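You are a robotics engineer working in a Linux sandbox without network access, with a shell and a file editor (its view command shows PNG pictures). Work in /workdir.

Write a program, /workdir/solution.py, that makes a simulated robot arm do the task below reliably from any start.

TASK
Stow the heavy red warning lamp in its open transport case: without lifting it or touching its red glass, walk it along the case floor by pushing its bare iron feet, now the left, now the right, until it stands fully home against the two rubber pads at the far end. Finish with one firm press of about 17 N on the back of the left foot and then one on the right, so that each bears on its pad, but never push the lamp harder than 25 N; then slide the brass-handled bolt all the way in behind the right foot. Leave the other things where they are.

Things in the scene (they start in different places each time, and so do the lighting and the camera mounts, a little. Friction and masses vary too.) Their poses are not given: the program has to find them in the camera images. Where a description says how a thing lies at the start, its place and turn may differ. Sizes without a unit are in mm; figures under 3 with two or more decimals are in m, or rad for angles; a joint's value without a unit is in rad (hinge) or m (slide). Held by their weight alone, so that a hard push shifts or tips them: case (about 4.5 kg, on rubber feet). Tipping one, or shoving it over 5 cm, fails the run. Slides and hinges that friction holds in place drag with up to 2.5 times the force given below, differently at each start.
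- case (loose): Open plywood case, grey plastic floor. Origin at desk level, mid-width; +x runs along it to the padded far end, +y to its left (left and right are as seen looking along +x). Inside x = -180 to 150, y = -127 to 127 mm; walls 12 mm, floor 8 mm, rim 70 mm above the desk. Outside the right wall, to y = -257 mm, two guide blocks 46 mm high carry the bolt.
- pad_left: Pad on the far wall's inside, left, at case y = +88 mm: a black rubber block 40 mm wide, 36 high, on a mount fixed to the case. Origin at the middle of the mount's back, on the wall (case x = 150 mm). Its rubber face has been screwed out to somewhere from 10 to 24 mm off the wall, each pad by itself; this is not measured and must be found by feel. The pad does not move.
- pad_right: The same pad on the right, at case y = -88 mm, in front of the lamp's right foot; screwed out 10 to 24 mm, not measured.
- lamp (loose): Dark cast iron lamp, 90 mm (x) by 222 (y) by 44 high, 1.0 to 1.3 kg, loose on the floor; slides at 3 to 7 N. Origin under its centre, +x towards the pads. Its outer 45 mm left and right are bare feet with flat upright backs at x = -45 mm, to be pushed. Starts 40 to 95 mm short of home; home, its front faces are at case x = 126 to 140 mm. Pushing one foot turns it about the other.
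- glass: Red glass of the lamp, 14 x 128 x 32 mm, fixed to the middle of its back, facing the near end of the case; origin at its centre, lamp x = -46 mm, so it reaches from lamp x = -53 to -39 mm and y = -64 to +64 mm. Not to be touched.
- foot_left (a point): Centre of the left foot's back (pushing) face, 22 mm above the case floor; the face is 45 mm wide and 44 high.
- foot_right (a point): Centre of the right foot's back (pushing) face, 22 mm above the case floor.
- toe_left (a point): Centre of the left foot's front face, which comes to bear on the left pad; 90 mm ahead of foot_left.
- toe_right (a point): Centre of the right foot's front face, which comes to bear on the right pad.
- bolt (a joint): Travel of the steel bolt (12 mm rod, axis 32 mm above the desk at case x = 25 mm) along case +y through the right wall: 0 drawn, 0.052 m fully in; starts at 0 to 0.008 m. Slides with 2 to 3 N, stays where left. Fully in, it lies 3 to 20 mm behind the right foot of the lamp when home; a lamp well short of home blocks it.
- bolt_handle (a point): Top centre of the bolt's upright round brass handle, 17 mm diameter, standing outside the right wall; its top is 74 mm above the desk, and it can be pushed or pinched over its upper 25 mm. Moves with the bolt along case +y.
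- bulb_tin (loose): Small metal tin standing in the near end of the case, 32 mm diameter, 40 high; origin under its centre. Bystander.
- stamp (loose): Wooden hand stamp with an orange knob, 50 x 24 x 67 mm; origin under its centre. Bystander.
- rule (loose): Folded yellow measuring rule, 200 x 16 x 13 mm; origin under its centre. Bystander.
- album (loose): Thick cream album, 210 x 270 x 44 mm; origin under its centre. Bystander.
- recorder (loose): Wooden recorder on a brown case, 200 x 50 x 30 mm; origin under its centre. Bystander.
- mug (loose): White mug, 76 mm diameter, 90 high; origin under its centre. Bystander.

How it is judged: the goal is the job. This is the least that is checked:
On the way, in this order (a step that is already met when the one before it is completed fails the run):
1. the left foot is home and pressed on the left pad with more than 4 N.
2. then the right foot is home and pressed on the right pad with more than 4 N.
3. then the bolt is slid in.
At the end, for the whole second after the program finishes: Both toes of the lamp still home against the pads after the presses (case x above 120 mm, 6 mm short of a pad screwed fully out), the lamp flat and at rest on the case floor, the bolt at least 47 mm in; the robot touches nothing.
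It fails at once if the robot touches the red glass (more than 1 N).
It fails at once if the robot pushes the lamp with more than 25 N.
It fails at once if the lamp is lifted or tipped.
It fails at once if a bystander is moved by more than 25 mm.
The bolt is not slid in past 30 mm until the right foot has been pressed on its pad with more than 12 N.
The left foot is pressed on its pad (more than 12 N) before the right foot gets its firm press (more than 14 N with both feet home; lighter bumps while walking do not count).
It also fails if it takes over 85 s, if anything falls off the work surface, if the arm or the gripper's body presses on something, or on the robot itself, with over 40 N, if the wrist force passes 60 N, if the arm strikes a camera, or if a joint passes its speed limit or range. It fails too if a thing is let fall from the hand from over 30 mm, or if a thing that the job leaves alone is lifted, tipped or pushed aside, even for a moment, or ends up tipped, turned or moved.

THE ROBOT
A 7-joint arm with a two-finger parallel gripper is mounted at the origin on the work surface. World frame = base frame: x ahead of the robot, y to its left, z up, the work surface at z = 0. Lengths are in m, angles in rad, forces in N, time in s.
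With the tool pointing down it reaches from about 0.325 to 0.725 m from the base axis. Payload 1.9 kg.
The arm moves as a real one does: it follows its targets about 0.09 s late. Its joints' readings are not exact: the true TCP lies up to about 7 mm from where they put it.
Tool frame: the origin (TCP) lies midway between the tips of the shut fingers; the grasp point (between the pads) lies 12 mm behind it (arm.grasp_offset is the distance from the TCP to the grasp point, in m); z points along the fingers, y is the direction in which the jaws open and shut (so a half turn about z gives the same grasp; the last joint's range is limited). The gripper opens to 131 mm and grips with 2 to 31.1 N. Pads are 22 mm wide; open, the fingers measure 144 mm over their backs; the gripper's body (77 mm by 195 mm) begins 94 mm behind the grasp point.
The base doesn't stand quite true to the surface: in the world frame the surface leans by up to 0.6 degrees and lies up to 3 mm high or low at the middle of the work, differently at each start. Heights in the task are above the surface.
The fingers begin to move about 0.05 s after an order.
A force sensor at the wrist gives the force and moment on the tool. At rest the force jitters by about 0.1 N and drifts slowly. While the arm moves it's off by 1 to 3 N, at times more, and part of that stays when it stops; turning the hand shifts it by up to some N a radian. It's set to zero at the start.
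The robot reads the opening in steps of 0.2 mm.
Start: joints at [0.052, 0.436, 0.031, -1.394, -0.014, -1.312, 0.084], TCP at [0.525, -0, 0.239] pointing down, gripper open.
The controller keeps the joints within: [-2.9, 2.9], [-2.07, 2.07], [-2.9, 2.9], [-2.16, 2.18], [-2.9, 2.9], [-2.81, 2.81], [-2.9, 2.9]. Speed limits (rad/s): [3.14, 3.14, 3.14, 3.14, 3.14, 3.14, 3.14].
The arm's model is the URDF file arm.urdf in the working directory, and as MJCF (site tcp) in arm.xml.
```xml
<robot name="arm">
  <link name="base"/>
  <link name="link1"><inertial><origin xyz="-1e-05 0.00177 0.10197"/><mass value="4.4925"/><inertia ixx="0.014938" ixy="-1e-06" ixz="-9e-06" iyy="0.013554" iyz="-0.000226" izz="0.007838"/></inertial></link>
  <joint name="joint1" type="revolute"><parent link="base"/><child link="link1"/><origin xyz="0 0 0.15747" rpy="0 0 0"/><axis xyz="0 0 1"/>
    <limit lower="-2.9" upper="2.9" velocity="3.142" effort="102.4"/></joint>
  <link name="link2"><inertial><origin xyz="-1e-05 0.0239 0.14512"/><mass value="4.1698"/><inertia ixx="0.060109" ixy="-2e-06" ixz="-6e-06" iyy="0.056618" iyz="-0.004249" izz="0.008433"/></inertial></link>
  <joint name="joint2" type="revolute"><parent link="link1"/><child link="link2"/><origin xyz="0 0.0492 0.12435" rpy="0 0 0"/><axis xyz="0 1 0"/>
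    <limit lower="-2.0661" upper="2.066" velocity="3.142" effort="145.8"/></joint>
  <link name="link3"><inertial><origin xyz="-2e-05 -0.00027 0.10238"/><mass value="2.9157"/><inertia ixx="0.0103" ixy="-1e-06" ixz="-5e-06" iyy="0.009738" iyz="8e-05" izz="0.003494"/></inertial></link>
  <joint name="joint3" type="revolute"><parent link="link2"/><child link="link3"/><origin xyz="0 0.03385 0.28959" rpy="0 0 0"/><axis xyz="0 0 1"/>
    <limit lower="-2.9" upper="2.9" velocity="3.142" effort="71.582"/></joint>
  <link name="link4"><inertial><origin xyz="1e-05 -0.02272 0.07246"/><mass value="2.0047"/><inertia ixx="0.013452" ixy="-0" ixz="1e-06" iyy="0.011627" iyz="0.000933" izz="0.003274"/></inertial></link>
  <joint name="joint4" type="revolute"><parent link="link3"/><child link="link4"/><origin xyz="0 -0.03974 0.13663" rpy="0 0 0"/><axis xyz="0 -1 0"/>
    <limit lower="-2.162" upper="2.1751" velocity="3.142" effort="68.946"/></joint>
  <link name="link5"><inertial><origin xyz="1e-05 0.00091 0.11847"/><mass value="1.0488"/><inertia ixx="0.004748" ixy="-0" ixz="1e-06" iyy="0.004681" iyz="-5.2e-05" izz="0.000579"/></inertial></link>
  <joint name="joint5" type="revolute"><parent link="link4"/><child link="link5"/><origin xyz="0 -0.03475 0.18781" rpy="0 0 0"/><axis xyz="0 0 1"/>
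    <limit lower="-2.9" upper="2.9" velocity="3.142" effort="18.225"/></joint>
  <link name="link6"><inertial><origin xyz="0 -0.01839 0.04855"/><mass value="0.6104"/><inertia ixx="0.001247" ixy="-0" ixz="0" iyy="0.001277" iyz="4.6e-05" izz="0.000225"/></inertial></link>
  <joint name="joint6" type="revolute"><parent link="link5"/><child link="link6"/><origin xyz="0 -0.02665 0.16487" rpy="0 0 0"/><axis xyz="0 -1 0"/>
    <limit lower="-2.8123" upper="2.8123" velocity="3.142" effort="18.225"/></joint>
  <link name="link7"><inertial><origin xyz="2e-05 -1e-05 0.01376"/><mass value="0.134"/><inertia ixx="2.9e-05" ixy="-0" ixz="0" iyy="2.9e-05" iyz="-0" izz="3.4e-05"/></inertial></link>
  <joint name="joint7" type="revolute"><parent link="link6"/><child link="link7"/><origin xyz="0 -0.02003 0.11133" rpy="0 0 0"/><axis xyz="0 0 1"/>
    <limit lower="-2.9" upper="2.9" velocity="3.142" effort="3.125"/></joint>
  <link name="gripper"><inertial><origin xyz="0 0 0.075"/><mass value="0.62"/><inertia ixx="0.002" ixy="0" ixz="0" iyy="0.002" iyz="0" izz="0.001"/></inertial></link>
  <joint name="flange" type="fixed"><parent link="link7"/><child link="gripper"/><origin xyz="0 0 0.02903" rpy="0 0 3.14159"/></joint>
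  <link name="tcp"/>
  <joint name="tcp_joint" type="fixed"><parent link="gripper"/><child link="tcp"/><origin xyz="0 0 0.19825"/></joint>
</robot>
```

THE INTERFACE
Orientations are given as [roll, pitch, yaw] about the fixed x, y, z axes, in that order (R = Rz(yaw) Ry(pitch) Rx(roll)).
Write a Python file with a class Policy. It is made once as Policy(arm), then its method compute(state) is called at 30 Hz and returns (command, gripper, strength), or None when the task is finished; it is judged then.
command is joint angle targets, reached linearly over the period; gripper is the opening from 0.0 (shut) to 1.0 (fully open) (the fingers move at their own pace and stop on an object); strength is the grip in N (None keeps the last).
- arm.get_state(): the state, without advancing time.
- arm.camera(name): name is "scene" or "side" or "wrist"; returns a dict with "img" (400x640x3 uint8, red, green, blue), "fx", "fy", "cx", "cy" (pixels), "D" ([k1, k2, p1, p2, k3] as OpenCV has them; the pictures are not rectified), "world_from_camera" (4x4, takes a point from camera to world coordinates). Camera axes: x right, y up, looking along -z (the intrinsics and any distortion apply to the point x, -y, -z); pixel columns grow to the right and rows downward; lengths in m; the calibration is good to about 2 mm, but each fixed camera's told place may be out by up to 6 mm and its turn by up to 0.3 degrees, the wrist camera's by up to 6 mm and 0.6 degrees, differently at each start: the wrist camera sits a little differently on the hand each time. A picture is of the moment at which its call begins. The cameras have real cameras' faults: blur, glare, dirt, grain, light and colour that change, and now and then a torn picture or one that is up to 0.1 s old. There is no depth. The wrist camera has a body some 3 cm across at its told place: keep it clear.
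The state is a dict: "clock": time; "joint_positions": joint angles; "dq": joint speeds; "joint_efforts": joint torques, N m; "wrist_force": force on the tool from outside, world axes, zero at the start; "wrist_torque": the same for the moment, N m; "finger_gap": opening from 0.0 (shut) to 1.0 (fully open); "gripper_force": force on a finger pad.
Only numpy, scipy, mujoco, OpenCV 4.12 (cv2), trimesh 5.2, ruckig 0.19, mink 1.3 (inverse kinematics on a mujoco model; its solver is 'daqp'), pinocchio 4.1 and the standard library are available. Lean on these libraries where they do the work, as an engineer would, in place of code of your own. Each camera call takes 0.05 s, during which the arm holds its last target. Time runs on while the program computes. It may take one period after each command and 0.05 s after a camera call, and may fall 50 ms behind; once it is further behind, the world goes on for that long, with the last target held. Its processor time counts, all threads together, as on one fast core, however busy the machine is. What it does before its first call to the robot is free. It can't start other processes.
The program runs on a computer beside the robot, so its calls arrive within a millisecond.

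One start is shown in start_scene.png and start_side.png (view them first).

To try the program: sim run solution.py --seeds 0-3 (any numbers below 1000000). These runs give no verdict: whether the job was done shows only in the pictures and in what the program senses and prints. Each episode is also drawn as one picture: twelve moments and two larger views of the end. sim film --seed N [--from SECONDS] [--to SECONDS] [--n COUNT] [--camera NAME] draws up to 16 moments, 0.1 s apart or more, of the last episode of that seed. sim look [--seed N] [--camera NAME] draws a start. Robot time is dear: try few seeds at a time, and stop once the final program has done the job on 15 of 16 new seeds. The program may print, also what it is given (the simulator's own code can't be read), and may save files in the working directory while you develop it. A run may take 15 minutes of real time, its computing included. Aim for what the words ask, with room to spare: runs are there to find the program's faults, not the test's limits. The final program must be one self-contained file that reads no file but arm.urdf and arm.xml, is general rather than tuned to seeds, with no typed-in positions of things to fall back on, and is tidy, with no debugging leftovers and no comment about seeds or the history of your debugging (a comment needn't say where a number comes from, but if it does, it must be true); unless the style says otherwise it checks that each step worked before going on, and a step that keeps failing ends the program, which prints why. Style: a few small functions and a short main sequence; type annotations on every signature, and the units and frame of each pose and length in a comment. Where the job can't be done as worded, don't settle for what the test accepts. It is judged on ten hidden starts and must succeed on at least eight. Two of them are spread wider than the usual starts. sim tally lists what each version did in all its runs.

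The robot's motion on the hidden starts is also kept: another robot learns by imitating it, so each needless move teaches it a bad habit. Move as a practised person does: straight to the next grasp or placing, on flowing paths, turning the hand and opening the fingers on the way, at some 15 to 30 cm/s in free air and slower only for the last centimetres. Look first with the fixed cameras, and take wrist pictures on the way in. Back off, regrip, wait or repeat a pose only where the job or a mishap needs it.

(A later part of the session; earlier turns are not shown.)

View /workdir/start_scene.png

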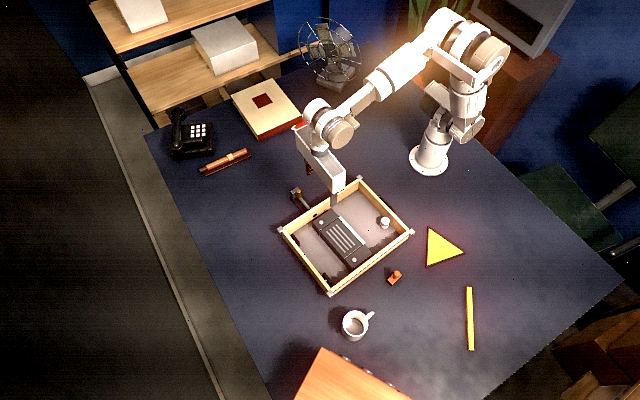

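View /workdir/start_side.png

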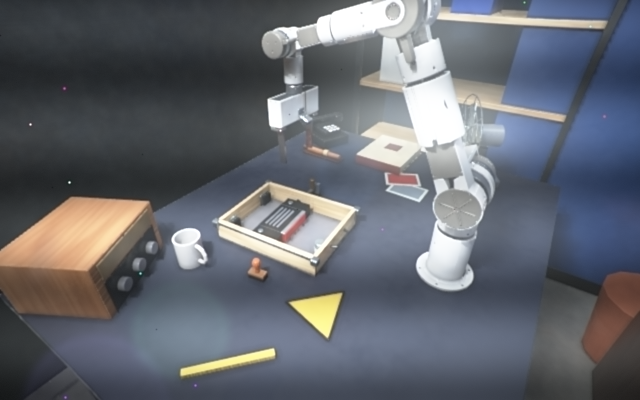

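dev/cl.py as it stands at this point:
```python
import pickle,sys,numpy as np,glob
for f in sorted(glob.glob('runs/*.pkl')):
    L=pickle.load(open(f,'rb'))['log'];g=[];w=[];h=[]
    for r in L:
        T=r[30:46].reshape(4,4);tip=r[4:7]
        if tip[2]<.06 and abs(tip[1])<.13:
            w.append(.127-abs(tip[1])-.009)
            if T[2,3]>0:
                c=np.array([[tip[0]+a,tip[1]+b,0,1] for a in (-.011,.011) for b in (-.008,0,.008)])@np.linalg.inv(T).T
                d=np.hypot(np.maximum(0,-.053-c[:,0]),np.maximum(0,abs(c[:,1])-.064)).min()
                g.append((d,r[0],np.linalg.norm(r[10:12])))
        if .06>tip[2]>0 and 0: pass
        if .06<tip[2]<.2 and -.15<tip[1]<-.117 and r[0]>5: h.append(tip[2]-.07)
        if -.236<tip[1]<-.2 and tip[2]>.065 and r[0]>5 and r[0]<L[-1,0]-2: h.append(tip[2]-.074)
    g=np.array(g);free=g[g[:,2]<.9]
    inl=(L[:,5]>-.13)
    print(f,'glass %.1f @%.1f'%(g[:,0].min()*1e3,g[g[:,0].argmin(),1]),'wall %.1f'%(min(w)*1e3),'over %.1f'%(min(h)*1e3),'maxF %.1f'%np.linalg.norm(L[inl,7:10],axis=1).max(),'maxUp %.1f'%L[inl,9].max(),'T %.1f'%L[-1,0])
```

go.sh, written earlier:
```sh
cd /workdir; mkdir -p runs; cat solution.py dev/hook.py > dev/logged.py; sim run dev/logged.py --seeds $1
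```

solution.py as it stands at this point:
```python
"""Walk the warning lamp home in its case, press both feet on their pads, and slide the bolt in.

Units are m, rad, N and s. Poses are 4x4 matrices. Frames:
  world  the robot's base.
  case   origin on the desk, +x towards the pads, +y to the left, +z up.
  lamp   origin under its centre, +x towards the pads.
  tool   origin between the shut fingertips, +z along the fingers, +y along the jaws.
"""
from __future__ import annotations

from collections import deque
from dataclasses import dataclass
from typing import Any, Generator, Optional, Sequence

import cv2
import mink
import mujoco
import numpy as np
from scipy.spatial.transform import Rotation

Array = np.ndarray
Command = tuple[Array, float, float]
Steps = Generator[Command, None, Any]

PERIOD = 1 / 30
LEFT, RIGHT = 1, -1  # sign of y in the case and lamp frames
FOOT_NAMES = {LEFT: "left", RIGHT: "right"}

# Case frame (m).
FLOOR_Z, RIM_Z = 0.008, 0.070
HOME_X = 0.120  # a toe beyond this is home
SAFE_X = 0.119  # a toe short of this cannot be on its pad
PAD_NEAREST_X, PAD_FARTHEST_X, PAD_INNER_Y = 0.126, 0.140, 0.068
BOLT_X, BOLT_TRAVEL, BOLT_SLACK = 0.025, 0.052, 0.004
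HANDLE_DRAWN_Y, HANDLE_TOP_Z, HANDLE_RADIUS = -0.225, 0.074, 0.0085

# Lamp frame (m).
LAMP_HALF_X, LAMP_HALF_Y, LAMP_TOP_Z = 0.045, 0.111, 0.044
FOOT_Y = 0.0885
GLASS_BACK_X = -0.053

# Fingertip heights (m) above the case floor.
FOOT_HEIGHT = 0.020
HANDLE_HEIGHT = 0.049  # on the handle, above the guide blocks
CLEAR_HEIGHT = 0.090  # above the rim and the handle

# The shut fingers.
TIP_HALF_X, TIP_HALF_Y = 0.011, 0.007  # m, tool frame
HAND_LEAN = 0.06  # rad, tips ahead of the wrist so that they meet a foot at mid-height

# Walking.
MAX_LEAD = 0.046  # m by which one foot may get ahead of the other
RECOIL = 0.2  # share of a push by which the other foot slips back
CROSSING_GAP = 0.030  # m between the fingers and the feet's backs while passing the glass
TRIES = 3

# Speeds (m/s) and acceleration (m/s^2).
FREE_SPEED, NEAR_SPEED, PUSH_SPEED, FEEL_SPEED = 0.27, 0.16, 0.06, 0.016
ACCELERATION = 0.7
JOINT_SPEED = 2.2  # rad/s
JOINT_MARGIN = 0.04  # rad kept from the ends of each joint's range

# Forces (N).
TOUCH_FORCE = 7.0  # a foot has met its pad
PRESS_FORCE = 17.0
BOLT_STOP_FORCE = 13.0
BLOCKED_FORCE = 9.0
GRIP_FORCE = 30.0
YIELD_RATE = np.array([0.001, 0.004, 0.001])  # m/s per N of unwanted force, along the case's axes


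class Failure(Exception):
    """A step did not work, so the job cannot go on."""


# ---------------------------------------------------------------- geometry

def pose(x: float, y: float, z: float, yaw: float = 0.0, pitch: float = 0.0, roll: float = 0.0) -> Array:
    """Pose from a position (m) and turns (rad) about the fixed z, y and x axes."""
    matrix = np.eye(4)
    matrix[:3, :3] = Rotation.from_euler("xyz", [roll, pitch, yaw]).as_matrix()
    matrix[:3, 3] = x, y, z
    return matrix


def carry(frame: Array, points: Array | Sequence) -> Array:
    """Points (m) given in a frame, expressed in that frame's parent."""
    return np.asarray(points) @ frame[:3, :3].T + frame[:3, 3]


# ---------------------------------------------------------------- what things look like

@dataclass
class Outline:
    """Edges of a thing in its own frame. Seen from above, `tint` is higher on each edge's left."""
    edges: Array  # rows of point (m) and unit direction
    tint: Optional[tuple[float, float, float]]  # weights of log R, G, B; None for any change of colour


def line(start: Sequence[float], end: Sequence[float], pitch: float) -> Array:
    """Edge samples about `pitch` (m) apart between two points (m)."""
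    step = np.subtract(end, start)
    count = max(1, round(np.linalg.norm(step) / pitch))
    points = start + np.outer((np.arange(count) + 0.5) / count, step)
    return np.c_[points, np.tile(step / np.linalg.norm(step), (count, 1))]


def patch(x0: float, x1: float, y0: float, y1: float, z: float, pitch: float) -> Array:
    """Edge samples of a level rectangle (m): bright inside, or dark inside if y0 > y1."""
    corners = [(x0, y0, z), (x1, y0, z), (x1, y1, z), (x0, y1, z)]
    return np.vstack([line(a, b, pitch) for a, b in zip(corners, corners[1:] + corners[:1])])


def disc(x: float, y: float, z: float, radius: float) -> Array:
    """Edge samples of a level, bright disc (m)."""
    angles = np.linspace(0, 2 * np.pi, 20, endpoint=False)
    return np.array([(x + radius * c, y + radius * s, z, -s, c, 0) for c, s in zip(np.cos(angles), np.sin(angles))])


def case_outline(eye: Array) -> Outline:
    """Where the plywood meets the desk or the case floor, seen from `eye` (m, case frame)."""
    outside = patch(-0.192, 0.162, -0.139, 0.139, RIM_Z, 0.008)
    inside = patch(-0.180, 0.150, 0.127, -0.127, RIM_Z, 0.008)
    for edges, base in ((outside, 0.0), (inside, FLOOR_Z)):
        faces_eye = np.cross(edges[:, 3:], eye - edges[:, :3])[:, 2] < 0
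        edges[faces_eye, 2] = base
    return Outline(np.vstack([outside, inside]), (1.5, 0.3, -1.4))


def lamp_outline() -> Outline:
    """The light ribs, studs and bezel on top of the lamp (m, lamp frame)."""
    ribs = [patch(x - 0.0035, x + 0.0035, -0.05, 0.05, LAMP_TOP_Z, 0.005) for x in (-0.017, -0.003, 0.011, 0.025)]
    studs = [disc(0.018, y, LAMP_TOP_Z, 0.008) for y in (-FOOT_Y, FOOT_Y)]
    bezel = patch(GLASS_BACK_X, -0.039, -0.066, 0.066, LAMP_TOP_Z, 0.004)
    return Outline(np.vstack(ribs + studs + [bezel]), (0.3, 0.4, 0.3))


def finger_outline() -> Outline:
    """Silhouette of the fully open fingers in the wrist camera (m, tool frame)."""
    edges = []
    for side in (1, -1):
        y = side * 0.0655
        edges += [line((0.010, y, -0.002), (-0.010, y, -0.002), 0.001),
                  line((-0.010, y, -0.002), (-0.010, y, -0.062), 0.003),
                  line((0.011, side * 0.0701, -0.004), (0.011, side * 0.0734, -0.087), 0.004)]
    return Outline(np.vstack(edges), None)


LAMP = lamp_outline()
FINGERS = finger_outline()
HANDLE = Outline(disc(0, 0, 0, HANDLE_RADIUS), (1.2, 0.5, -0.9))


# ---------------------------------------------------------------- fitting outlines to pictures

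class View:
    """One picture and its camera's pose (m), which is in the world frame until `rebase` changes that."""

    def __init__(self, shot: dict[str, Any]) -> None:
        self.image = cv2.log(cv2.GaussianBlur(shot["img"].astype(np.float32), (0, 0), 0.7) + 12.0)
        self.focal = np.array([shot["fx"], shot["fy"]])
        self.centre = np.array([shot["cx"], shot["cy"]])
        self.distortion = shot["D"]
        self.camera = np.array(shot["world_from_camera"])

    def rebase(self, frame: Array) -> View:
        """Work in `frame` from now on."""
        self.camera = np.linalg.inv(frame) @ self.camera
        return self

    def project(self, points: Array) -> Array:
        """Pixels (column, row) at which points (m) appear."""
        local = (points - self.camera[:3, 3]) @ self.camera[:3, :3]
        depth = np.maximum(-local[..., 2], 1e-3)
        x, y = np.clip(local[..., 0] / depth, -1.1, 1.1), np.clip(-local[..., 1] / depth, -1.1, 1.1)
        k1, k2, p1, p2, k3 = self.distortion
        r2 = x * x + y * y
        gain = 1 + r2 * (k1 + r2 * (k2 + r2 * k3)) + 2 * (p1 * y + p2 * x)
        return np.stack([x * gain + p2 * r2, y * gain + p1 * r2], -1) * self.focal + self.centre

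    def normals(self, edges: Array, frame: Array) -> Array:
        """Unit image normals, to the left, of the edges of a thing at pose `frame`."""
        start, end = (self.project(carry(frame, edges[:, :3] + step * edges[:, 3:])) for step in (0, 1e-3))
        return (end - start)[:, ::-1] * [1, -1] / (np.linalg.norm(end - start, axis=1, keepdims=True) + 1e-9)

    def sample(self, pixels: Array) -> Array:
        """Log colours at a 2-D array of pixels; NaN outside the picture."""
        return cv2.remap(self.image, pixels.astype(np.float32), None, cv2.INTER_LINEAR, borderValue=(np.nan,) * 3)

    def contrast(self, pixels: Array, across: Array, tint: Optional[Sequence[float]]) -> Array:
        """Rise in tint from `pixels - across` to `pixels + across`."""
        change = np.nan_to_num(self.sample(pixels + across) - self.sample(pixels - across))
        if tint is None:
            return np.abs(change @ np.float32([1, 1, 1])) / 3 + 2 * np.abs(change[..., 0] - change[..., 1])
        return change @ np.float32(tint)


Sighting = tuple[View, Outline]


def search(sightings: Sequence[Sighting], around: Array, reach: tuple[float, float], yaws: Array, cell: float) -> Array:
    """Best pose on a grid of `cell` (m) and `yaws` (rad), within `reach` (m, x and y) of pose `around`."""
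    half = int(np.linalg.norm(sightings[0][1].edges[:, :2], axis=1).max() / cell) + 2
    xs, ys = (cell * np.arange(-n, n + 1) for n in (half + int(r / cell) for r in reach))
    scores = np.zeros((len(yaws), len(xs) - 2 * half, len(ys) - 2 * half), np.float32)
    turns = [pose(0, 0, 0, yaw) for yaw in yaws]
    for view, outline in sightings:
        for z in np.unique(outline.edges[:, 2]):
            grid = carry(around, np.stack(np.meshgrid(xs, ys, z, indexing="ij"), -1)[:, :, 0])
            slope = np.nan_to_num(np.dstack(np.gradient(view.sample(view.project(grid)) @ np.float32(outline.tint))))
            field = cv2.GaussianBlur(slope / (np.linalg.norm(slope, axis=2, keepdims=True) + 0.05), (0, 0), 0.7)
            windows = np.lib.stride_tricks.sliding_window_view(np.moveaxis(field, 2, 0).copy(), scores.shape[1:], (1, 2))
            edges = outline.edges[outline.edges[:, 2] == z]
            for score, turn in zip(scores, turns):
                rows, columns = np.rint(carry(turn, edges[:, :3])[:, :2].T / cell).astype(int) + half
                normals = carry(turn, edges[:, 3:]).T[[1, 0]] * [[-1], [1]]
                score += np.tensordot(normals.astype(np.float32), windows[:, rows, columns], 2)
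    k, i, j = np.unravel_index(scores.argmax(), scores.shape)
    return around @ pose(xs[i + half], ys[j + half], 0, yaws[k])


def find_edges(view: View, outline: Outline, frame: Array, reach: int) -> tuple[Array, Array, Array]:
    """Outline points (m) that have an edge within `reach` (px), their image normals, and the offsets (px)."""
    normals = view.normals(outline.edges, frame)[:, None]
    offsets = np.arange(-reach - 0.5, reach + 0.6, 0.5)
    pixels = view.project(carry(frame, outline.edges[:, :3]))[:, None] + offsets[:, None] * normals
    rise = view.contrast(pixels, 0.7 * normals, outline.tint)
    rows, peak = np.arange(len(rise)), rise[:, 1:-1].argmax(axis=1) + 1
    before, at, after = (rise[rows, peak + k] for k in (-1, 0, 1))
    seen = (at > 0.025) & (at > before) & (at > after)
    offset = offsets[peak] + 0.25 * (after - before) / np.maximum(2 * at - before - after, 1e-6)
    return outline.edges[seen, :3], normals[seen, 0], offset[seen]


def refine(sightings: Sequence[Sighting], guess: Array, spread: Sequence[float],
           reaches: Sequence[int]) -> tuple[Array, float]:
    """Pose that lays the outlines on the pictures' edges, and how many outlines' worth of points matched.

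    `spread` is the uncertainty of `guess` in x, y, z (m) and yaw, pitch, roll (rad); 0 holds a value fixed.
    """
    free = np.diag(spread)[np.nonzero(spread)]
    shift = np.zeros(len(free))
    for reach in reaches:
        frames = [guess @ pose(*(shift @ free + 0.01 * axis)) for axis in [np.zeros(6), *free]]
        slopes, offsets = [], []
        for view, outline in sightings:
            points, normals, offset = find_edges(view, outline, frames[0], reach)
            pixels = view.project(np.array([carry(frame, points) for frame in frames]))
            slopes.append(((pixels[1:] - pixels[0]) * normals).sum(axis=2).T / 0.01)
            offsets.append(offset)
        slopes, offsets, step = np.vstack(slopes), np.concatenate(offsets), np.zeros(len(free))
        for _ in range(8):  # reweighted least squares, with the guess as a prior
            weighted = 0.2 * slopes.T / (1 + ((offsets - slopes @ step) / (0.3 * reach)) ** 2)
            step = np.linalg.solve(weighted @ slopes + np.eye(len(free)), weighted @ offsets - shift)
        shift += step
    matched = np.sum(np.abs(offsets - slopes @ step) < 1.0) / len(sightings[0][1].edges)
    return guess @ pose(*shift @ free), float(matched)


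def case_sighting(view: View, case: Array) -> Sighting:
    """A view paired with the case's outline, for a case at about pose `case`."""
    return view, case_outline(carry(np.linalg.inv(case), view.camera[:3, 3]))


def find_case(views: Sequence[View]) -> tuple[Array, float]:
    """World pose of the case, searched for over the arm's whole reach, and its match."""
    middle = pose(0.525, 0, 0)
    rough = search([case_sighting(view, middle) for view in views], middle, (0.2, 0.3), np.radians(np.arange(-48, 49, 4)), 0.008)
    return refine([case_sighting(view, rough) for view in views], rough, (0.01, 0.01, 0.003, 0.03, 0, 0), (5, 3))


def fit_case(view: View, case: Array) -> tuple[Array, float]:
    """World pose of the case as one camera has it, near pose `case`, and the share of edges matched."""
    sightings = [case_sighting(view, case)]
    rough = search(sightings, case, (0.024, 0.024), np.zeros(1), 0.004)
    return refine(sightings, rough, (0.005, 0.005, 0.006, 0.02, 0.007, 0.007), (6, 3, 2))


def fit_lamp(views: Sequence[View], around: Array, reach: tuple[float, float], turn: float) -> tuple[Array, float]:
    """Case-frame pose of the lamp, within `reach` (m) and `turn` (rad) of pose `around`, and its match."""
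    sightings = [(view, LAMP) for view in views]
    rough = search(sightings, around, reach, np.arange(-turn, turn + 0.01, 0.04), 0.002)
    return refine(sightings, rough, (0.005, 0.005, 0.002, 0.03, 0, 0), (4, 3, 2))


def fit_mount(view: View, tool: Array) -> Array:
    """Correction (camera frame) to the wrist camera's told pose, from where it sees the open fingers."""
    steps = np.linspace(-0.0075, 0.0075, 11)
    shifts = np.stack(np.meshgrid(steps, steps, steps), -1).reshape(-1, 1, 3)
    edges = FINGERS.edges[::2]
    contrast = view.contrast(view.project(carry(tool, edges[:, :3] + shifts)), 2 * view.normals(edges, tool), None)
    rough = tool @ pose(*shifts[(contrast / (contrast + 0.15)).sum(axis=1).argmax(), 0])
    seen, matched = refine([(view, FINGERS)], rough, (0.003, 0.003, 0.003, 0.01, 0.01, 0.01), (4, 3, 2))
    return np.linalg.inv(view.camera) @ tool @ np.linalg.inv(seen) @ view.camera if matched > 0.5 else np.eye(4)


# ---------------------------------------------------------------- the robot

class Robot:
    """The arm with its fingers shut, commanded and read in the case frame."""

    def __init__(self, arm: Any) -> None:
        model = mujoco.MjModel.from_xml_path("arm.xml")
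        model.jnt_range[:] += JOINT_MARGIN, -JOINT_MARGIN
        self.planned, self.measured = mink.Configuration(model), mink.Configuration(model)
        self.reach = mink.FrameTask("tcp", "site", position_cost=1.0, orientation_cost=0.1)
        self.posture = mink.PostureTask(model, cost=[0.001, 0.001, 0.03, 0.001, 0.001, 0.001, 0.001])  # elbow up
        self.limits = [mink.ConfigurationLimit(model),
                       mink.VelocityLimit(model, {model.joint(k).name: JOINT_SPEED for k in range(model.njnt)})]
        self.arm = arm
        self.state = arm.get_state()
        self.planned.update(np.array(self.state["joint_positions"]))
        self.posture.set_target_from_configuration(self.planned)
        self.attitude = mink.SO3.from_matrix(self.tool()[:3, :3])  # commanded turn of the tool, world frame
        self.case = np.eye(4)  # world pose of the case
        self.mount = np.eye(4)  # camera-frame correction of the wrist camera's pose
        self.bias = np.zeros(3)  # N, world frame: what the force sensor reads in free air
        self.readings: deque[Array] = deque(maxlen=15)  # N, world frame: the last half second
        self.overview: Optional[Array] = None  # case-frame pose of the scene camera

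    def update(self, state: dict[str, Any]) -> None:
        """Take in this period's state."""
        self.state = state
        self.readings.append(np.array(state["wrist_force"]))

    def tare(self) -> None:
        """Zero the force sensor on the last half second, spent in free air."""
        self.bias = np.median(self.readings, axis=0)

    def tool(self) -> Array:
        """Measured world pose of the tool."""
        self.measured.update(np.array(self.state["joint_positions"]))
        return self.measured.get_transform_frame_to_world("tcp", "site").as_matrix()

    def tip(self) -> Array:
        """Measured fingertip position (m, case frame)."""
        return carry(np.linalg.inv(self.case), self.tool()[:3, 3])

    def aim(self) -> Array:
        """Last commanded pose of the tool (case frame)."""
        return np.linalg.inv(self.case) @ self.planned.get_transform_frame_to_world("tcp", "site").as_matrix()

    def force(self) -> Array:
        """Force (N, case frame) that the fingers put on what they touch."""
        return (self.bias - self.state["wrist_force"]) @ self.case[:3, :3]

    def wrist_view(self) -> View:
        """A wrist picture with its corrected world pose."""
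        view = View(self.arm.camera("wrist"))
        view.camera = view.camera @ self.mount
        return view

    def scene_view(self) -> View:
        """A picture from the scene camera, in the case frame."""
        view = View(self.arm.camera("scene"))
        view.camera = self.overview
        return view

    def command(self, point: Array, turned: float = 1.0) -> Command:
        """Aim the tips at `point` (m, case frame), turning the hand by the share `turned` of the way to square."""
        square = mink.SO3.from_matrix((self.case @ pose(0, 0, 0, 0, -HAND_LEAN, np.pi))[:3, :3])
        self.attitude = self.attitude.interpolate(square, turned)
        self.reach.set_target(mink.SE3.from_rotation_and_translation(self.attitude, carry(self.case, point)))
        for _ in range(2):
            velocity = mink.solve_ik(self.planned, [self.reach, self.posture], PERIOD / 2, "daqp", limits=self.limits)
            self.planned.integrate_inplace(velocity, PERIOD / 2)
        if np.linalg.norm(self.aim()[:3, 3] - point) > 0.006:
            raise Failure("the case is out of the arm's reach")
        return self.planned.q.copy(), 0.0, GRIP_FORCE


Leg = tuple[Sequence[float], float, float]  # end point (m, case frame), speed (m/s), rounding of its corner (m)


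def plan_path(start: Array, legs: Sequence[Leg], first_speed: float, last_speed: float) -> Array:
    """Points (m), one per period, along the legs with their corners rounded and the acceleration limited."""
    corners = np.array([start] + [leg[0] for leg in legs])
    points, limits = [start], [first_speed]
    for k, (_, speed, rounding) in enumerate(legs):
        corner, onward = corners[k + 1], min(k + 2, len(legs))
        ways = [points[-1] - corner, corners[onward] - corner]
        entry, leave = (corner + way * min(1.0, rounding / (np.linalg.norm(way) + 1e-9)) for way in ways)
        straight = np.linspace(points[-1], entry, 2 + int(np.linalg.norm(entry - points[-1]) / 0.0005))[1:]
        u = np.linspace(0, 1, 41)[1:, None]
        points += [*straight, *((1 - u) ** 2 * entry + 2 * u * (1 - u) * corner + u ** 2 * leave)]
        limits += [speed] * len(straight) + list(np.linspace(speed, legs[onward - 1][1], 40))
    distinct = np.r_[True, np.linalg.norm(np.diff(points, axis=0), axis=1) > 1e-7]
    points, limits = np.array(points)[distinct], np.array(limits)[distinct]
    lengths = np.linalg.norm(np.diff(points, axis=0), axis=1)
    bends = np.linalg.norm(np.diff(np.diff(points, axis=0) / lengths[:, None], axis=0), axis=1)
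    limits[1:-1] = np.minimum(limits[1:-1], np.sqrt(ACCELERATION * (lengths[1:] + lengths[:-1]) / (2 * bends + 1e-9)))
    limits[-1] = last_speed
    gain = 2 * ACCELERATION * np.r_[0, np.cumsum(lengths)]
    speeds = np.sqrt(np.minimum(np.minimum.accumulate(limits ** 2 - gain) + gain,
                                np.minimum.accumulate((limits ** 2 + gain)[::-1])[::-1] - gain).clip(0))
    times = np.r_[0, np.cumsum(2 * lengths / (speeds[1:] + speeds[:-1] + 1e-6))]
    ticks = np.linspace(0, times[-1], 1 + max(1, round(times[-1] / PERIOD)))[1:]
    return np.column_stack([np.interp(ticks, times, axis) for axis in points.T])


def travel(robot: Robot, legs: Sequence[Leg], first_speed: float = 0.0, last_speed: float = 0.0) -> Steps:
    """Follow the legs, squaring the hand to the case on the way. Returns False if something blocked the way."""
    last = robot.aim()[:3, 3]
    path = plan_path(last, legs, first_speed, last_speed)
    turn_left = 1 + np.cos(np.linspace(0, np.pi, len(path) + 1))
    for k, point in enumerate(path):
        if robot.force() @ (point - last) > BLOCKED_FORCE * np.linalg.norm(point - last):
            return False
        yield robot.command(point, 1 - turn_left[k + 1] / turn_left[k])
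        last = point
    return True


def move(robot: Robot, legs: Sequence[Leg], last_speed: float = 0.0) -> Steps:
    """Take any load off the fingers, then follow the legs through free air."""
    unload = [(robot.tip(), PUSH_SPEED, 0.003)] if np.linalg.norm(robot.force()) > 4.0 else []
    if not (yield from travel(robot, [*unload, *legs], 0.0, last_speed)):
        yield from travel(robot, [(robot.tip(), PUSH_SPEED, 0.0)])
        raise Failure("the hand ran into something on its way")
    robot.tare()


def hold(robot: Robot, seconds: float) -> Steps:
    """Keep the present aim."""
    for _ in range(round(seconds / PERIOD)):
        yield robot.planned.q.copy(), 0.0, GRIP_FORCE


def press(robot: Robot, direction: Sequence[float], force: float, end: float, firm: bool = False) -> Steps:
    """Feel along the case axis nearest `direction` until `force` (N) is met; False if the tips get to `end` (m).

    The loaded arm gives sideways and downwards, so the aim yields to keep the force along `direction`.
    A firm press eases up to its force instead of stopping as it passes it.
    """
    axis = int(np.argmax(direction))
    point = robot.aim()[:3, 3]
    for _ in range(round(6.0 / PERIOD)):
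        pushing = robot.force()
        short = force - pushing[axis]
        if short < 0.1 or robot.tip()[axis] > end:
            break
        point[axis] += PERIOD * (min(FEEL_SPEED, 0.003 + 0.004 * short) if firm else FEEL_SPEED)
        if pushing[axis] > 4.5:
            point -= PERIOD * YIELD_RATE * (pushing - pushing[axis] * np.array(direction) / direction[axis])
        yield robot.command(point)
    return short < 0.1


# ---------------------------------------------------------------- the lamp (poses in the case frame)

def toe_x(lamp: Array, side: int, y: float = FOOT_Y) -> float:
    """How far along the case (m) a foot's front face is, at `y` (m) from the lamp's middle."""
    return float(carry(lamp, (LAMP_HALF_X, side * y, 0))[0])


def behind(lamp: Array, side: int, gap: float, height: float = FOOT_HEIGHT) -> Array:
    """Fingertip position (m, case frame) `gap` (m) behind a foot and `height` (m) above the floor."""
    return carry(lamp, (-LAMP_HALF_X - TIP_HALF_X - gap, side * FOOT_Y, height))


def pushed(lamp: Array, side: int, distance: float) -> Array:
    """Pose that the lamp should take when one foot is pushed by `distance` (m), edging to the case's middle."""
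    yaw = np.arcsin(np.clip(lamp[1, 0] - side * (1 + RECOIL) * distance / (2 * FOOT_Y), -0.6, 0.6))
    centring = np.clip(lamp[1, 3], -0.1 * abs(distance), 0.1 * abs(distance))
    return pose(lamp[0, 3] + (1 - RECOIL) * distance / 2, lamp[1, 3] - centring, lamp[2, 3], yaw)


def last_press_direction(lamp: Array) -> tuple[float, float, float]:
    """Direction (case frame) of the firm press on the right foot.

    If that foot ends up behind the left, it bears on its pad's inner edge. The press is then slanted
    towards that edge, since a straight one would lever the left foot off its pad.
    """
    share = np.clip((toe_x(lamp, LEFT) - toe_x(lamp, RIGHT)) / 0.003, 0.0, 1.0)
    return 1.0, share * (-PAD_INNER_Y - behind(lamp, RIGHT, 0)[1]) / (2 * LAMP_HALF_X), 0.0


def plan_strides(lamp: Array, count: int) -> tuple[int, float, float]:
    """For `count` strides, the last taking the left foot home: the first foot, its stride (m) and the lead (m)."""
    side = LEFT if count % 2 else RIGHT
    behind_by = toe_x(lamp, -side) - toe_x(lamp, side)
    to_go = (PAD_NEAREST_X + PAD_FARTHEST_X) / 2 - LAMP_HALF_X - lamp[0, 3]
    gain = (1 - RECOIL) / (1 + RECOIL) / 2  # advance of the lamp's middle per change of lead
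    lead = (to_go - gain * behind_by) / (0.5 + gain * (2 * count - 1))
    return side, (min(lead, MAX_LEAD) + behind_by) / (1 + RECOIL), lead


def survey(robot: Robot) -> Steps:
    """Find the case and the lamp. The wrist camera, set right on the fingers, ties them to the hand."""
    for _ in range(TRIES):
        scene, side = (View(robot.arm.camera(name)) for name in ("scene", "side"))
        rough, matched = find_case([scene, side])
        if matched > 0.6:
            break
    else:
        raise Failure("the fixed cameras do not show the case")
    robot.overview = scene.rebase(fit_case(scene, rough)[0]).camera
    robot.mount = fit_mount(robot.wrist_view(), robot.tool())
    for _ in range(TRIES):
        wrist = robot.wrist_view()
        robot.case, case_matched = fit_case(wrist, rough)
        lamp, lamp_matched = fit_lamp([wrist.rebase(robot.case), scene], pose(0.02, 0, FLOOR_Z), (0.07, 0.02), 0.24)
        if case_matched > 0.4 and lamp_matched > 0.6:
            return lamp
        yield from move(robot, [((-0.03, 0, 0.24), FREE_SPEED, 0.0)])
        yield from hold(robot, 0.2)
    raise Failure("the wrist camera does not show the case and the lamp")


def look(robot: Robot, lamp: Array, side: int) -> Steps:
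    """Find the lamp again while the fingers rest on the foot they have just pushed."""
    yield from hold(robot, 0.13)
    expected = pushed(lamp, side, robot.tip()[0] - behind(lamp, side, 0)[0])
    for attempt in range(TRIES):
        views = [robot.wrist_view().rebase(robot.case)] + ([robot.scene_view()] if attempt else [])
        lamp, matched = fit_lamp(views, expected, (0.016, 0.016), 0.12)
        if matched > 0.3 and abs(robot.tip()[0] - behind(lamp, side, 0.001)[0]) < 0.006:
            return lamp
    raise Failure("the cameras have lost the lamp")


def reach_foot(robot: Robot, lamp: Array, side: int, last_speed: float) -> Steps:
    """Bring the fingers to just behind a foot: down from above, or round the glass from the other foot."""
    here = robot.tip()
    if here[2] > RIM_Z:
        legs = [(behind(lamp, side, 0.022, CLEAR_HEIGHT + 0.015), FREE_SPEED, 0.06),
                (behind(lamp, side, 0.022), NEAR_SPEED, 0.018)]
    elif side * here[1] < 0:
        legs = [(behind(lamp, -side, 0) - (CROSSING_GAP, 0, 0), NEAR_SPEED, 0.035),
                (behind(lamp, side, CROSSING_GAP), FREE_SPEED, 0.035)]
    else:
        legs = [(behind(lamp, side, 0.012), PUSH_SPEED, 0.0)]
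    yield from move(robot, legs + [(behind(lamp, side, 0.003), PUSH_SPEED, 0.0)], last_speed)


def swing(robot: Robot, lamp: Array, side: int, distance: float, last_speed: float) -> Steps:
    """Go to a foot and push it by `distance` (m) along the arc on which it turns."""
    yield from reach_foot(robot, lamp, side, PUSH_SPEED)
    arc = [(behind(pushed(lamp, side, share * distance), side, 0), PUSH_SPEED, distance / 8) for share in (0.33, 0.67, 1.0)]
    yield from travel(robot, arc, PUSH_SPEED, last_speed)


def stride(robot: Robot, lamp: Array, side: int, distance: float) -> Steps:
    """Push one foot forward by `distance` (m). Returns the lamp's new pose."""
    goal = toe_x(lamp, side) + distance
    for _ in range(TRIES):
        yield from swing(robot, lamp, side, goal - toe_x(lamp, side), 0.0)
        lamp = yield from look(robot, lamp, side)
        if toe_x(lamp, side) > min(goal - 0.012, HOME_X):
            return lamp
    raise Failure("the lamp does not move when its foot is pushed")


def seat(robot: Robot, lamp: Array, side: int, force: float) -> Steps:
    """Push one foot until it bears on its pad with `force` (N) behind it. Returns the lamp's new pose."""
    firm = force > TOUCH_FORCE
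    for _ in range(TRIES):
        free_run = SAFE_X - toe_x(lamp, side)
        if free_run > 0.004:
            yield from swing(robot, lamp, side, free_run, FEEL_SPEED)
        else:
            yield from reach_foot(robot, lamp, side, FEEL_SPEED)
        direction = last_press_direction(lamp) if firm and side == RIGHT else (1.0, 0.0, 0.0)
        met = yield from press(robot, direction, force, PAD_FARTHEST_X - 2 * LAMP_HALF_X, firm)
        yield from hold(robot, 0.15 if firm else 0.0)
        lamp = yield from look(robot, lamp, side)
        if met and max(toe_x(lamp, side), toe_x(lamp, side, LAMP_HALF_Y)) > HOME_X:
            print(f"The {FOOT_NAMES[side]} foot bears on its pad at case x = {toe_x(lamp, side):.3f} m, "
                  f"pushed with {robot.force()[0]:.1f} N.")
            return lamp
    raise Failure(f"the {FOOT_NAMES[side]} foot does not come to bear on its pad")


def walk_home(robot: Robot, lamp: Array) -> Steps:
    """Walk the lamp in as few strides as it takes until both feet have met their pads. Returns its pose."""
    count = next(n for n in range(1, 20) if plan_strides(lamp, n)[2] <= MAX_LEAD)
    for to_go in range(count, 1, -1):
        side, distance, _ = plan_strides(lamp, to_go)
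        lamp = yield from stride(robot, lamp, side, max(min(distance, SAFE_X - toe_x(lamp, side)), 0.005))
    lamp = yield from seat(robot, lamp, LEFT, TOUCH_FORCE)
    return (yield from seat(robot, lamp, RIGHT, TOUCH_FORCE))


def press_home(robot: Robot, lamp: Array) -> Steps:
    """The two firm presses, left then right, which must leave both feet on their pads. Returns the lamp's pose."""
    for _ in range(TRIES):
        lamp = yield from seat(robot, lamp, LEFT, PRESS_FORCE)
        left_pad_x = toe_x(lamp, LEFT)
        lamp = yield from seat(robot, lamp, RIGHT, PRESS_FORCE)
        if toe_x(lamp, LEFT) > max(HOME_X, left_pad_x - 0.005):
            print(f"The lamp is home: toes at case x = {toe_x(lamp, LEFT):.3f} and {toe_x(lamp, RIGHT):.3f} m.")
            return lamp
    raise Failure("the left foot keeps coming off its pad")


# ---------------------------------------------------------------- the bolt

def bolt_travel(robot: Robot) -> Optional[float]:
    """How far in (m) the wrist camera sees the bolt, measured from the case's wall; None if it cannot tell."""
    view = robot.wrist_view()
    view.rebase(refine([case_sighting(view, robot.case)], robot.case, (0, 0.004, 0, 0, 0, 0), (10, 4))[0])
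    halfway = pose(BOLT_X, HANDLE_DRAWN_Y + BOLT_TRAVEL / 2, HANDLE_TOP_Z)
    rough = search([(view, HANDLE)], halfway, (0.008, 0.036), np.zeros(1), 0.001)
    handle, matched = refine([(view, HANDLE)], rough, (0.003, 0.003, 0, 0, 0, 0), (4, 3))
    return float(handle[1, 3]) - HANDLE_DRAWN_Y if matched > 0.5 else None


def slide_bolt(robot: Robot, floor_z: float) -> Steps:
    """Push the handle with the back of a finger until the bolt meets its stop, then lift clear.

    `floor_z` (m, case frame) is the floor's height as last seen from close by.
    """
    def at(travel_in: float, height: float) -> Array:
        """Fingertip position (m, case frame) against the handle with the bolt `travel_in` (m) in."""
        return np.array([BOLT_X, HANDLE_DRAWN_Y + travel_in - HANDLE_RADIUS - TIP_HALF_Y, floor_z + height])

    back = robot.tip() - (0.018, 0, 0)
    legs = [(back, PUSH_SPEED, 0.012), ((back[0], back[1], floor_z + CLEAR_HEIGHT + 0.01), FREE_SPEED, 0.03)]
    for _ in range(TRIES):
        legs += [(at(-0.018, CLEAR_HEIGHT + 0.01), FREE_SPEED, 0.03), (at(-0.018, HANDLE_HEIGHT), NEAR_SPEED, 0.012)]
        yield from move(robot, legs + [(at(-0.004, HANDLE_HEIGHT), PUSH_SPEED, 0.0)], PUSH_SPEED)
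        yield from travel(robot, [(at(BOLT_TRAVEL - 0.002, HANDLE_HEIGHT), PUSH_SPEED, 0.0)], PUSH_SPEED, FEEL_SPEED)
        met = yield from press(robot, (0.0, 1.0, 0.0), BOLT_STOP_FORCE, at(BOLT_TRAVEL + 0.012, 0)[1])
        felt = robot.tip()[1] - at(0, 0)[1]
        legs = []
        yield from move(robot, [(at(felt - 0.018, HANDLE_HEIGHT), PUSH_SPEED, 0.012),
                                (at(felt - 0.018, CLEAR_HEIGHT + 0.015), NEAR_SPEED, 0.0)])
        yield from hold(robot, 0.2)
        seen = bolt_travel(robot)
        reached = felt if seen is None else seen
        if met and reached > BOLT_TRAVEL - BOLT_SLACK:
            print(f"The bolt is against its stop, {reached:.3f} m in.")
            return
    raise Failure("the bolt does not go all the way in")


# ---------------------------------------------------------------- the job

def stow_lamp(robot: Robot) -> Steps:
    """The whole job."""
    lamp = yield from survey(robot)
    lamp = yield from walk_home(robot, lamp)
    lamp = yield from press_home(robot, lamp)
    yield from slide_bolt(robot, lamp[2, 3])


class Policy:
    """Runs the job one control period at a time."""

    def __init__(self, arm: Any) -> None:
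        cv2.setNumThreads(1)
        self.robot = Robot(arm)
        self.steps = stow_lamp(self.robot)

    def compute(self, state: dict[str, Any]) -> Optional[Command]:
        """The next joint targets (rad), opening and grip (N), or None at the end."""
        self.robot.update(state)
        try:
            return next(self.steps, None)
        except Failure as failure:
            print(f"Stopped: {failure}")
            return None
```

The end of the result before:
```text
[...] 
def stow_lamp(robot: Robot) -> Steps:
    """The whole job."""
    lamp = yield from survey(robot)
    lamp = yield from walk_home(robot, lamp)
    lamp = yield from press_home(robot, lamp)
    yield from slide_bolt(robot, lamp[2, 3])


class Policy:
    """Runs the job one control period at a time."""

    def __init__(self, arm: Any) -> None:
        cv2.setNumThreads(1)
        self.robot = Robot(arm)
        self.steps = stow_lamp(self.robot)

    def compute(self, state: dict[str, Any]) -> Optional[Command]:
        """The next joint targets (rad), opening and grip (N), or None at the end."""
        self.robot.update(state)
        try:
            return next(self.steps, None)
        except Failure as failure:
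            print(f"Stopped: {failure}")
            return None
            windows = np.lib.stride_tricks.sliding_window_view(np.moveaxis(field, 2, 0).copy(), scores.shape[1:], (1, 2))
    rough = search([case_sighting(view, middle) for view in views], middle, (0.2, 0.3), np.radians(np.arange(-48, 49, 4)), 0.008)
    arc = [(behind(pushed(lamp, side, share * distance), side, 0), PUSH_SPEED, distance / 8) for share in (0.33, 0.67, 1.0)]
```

```bash
cd /workdir; python - <<'E'
s=open('solution.py').read()
def rep(a,b):
    global s
    assert s.count(a)==1,a
    s=s.replace(a,b)
rep("PAD_NEAREST_X, PAD_FARTHEST_X, PAD_INNER_Y = 0.126, 0.140, 0.068","PAD_NEAREST_X, PAD_FARTHEST_X = 0.126, 0.140\nPAD_Y, PAD_HALF_Y = 0.088, 0.020")
rep("LAMP_HALF_X, LAMP_HALF_Y, LAMP_TOP_Z = 0.045, 0.111, 0.044","LAMP_HALF_X, LAMP_TOP_Z = 0.045, 0.044")
a=s.index("def last_press_direction");b=s.index("def plan_strides")
s=s[:a]+'''def pad_x(lamp: Array, side: int) -> float:
    """How far along the case (m) a pad's face is, given that its foot bears on it."""
    return max(toe_x(lamp, side, PAD_Y - PAD_HALF_Y), toe_x(lamp, side, PAD_Y + PAD_HALF_Y))


def press_direction(lamp: Array, side: int, stagger: float) -> tuple[float, float, float]:
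    """Direction (case frame) of a firm press, with the left pad `stagger` (m) further along than the right.

    On staggered pads a foot bears on one edge of its pad. The press is slanted towards that edge, since a
    straight one would shed load on to the other pad, or lever the other foot off it.
    """
    edge_y = side * (PAD_Y + PAD_HALF_Y * np.clip(side * stagger / 0.004, -1.0, 0.7))
    return 1.0, (edge_y - behind(lamp, side, 0)[1]) / (2 * LAMP_HALF_X), 0.0


'''+s[b:]
rep('''def seat(robot: Robot, lamp: Array, side: int, force: float) -> Steps:
    """Push one foot until it bears on its pad with `force` (N) behind it. Returns the lamp's new pose."""''','''def seat(robot: Robot, lamp: Array, side: int, force: float, direction: Sequence[float] = (1.0, 0.0, 0.0)) -> Steps:
    """Push a foot on to its pad with `force` (N) along `direction` (case frame). Returns the lamp's new pose."""''')
rep("        direction = last_press_direction(lamp) if firm and side == RIGHT else (1.0, 0.0, 0.0)\n","")
rep("max(toe_x(lamp, side), toe_x(lamp, side, LAMP_HALF_Y)) > HOME_X","pad_x(lamp, side) > HOME_X")
rep("case x = {toe_x(lamp, side):.3f} m, ","case x = {pad_x(lamp, side):.3f} m, ")
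rep('''until both feet have met their pads. Returns its pose."""''','''until both feet have met their pads.

    Returns its pose, and how much further along (m) the left pad was felt than the right.
    """''')
rep('''    return (yield from seat(robot, lamp, RIGHT, TOUCH_FORCE))
''','''    left_pad_x = pad_x(lamp, LEFT)
    lamp = yield from seat(robot, lamp, RIGHT, TOUCH_FORCE)
    return lamp, left_pad_x - pad_x(lamp, RIGHT)
''')
rep("def press_home(robot: Robot, lamp: Array)","def press_home(robot: Robot, lamp: Array, stagger: float)")
rep('''which must leave both feet on their pads. Returns the lamp's pose."""''','''on pads `stagger` (m) apart along the case. Returns the lamp's pose."""''')
rep('''LEFT, PRESS_FORCE)
        left_pad_x = toe_x(lamp, LEFT)''','''LEFT, PRESS_FORCE, press_direction(lamp, LEFT, stagger))
        pressed_x = toe_x(lamp, LEFT)''')
rep("RIGHT, PRESS_FORCE)","RIGHT, PRESS_FORCE, press_direction(lamp, RIGHT, stagger))")
rep("left_pad_x - 0.005","pressed_x - 0.005")
rep("    lamp = yield from walk_home","    lamp, stagger = yield from walk_home")
rep("press_home(robot, lamp)","press_home(robot, lamp, stagger)")
rep('''last_speed: float = 0.0) -> Steps:
    """Follow the legs, squaring the hand to the case on the way. Returns False if something blocked the way."""''','''last_speed: float = 0.0,
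           limit: float = BLOCKED_FORCE) -> Steps:
    """Follow the legs, squaring the hand to the case on the way; False if resisted by more than `limit` (N)."""''')
rep("> BLOCKED_FORCE * np","> limit * np")
rep('''        yield from travel(robot, [(at(BOLT_TRAVEL - 0.002, HANDLE_HEIGHT), PUSH_SPEED, 0.0)], PUSH_SPEED, FEEL_SPEED)
''','''        nearly_in = at(BOLT_TRAVEL - 0.002, HANDLE_HEIGHT)
        yield from travel(robot, [(nearly_in, PUSH_SPEED, 0.0)], PUSH_SPEED, FEEL_SPEED, BOLT_STOP_FORCE)
''')
rep("The wrist camera, set right on the fingers, ties them to the hand.","The wrist camera, calibrated on the fingers, ties them to the hand.\n\n    If it sees too little from the start pose, it looks again from above the case. Returns the lamp's pose.\n    ")
rep("that they have just pushed" if 0 else 'they have just pushed."""','they have just pushed. Returns its pose."""')
rep("Command = tuple[Array, float, float]\nSteps = Generator[Command, None, Any]","Command = tuple[Array, float, float]  # joint targets (rad), opening (0 to 1), grip (N)\nSteps = Generator[Command, None, Any]  # yields one command per period and returns the step's result")
rep('''holds a value fixed.
''','''holds a value fixed.
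    Each of `reaches` (px) is one round of looking for edges.
''')
rep('''            windows = np.lib.stride_tricks.sliding_window_view(np.moveaxis(field, 2, 0).copy(), scores.shape[1:], (1, 2))''','''            windows = sliding_window_view(np.moveaxis(field, 2, 0).copy(), scores.shape[1:], (1, 2))''')
rep("from scipy","from numpy.lib.stride_tricks import sliding_window_view\nfrom scipy")
rep('''    middle = pose(0.525, 0, 0)
    rough = search([case_sighting(view, middle) for view in views], middle, (0.2, 0.3), np.radians(np.arange(-48, 49, 4)), 0.008)''','''    middle, yaws = pose(0.525, 0, 0), np.radians(np.arange(-48, 49, 4))
    rough = search([case_sighting(view, middle) for view in views], middle, (0.2, 0.3), yaws, 0.008)''')
rep("[(behind(pushed(lamp, side, share * distance), side, 0), PUSH_SPEED, distance / 8) for share in (0.33, 0.67, 1.0)]","[(behind(pushed(lamp, side, k * distance / 3), side, 0), PUSH_SPEED, distance / 8) for k in (1, 2, 3)]")
rep("    bends =","    # Slow down for bends, then bound the squared speed by what the acceleration allows from either side.\n    bends =")
open('solution.py','w').write(s)
E
awk 'length>120' solution.py; rm runs/*
cat > dev/fault.py <<'E'

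_n={'case':0,'lamp':0,'bolt':0,'swing':0}
_fc,_fl,_bt,_sw=fit_case,fit_lamp,bolt_travel,swing
def fit_case(v,c):
    _n['case']+=1; p,m=_fc(v,c); print('case',p[:3,3].round(4),round(m,2)); return p,(0 if _n['case']==2 else m)
def fit_lamp(v,*a):
    _n['lamp']+=1; p,m=_fl(v,*a); print('lamp',len(v),p[:3,3].round(4),round(p[1,0],3),round(m,2)); return p,(0 if _n['lamp'] in(3,6) else m)
def bolt_travel(r):
    _n['bolt']+=1; x=_bt(r); print('bolt',x); return 0.03 if _n['bolt']==1 else x
def swing(r,l,s,d,v):
    _n['swing']+=1; return _sw(r,l,s,d*(.4 if _n['swing']==1 else 1),v)
E
cat solution.py dev/hook.py dev/fault.py > dev/faulty.py; sim run dev/faulty.py --seeds 9; bash dev/go.sh 0; bash dev/go.sh 10-11; python dev/cl.py
```

```text
seed 9: ran (28.29 s, 0.07 s of it while the program computed)
  peaks (forces smoothed over 0.04 s; joint_speed as a share of its limit): {'wrist_N': 17.06, 'joint_speed': 0.21}
  printed:
    case [ 0.5058 -0.0477 -0.0025] 0.42
    case [ 0.5104 -0.0606  0.0024] 0.73
    lamp 2 [0.0263 0.0055 0.0094] 0.074 1.98
    case [ 0.5103 -0.061   0.0025] 0.71
    lamp 2 [0.0262 0.0053 0.0099] 0.075 1.98
    lamp 1 [0.03   0.0059 0.0076] 0.168 0.53
    lamp 2 [0.03   0.0057 0.0086] 0.164 1.51
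    lamp 1 [0.0363 0.0054 0.0065] 0.281 0.48
    lamp 1 [0.0669 0.0059 0.0066] -0.164 0.61
    lamp 2 [0.0662 0.0016 0.0065] -0.164 1.5
    The left foot bears on its pad at case x = 0.128 m, pushed with 8.4 N.
    lamp 1 [0.0777 0.0038 0.0067] 0.043 0.66
    The right foot bears on its pad at case x = 0.127 m, pushed with 8.0 N.
    lamp 1 [0.0831 0.003  0.0069] -0.011 0.62
    The left foot bears on its pad at case x = 0.129 m, pushed with 17.1 N.
    lamp 1 [0.0825 0.0016 0.0066] -0.004 0.66
    The right foot bears on its pad at case x = 0.127 m, pushed with 17.0 N.
    The lamp is home: toes at case x = 0.128 and 0.127 m.
    bolt 0.05215245828071141
    bolt 0.052177311923026215
    The bolt is against its stop, 0.052 m in.
    /workdir/runs/510_-61.pkl
seed 9 drawn, picture: /workdir/pics/film_23_9.png
1 run
seed 0: ran (24.87 s, 0.05 s of it while the program computed)
  peaks (forces smoothed over 0.04 s; joint_speed as a share of its limit): {'wrist_N': 17.96, 'joint_speed': 0.2}
  printed:
    The left foot bears on its pad at case x = 0.128 m, pushed with 8.5 N.
    The right foot bears on its pad at case x = 0.137 m, pushed with 8.5 N.
    The left foot bears on its pad at case x = 0.128 m, pushed with 17.0 N.
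    The right foot bears on its pad at case x = 0.137 m, pushed with 17.0 N.
    The lamp is home: toes at case x = 0.128 and 0.136 m.
    The bolt is against its stop, 0.051 m in.
    /workdir/runs/463_161.pkl
seed 0 drawn, picture: /workdir/pics/film_24_0.png
1 run
seed 10: ran (24.22 s, 0.07 s of it while the program computed)
  peaks (forces smoothed over 0.04 s; joint_speed as a share of its limit): {'wrist_N': 17.74, 'joint_speed': 0.24}
  printed:
    The left foot bears on its pad at case x = 0.130 m, pushed with 8.2 N.
    The right foot bears on its pad at case x = 0.130 m, pushed with 8.5 N.
    The left foot bears on its pad at case x = 0.130 m, pushed with 17.1 N.
    The right foot bears on its pad at case x = 0.130 m, pushed with 17.2 N.
    The lamp is home: toes at case x = 0.130 and 0.130 m.
    The bolt is against its stop, 0.052 m in.
    /workdir/runs/569_-59.pkl
seed 11: ran (26.45 s, 0.07 s of it while the program computed)
  peaks (forces smoothed over 0.04 s; joint_speed as a share of its limit): {'wrist_N': 17.71, 'joint_speed': 0.3}
  printed:
    The left foot bears on its pad at case x = 0.140 m, pushed with 8.1 N.
    The right foot bears on its pad at case x = 0.141 m, pushed with 8.3 N.
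    The left foot bears on its pad at case x = 0.141 m, pushed with 17.0 N.
    The right foot bears on its pad at case x = 0.140 m, pushed with 17.1 N.
    The lamp is home: toes at case x = 0.140 and 0.140 m.
    The bolt is against its stop, 0.052 m in.
    /workdir/runs/511_-50.pkl
seed 10 drawn, picture: /workdir/pics/film_26_10.png
seed 11 drawn, picture: /workdir/pics/film_26_11.png
2 run
runs/463_161.pkl glass 11.9 @15.3 wall 19.7 over 37.0 maxF 18.6 maxUp 1.1 T 23.5
runs/510_-61.pkl glass 12.9 @14.3 wall 21.5 over -6.2 maxF 17.4 maxUp 1.1 T 26.9
runs/511_-50.pkl glass 11.0 @9.2 wall 20.1 over 32.7 maxF 17.9 maxUp 1.0 T 25.1
runs/569_-59.pkl glass 12.5 @5.2 wall 21.2 over 31.6 maxF 17.9 maxUp 1.4 T 22.9
```

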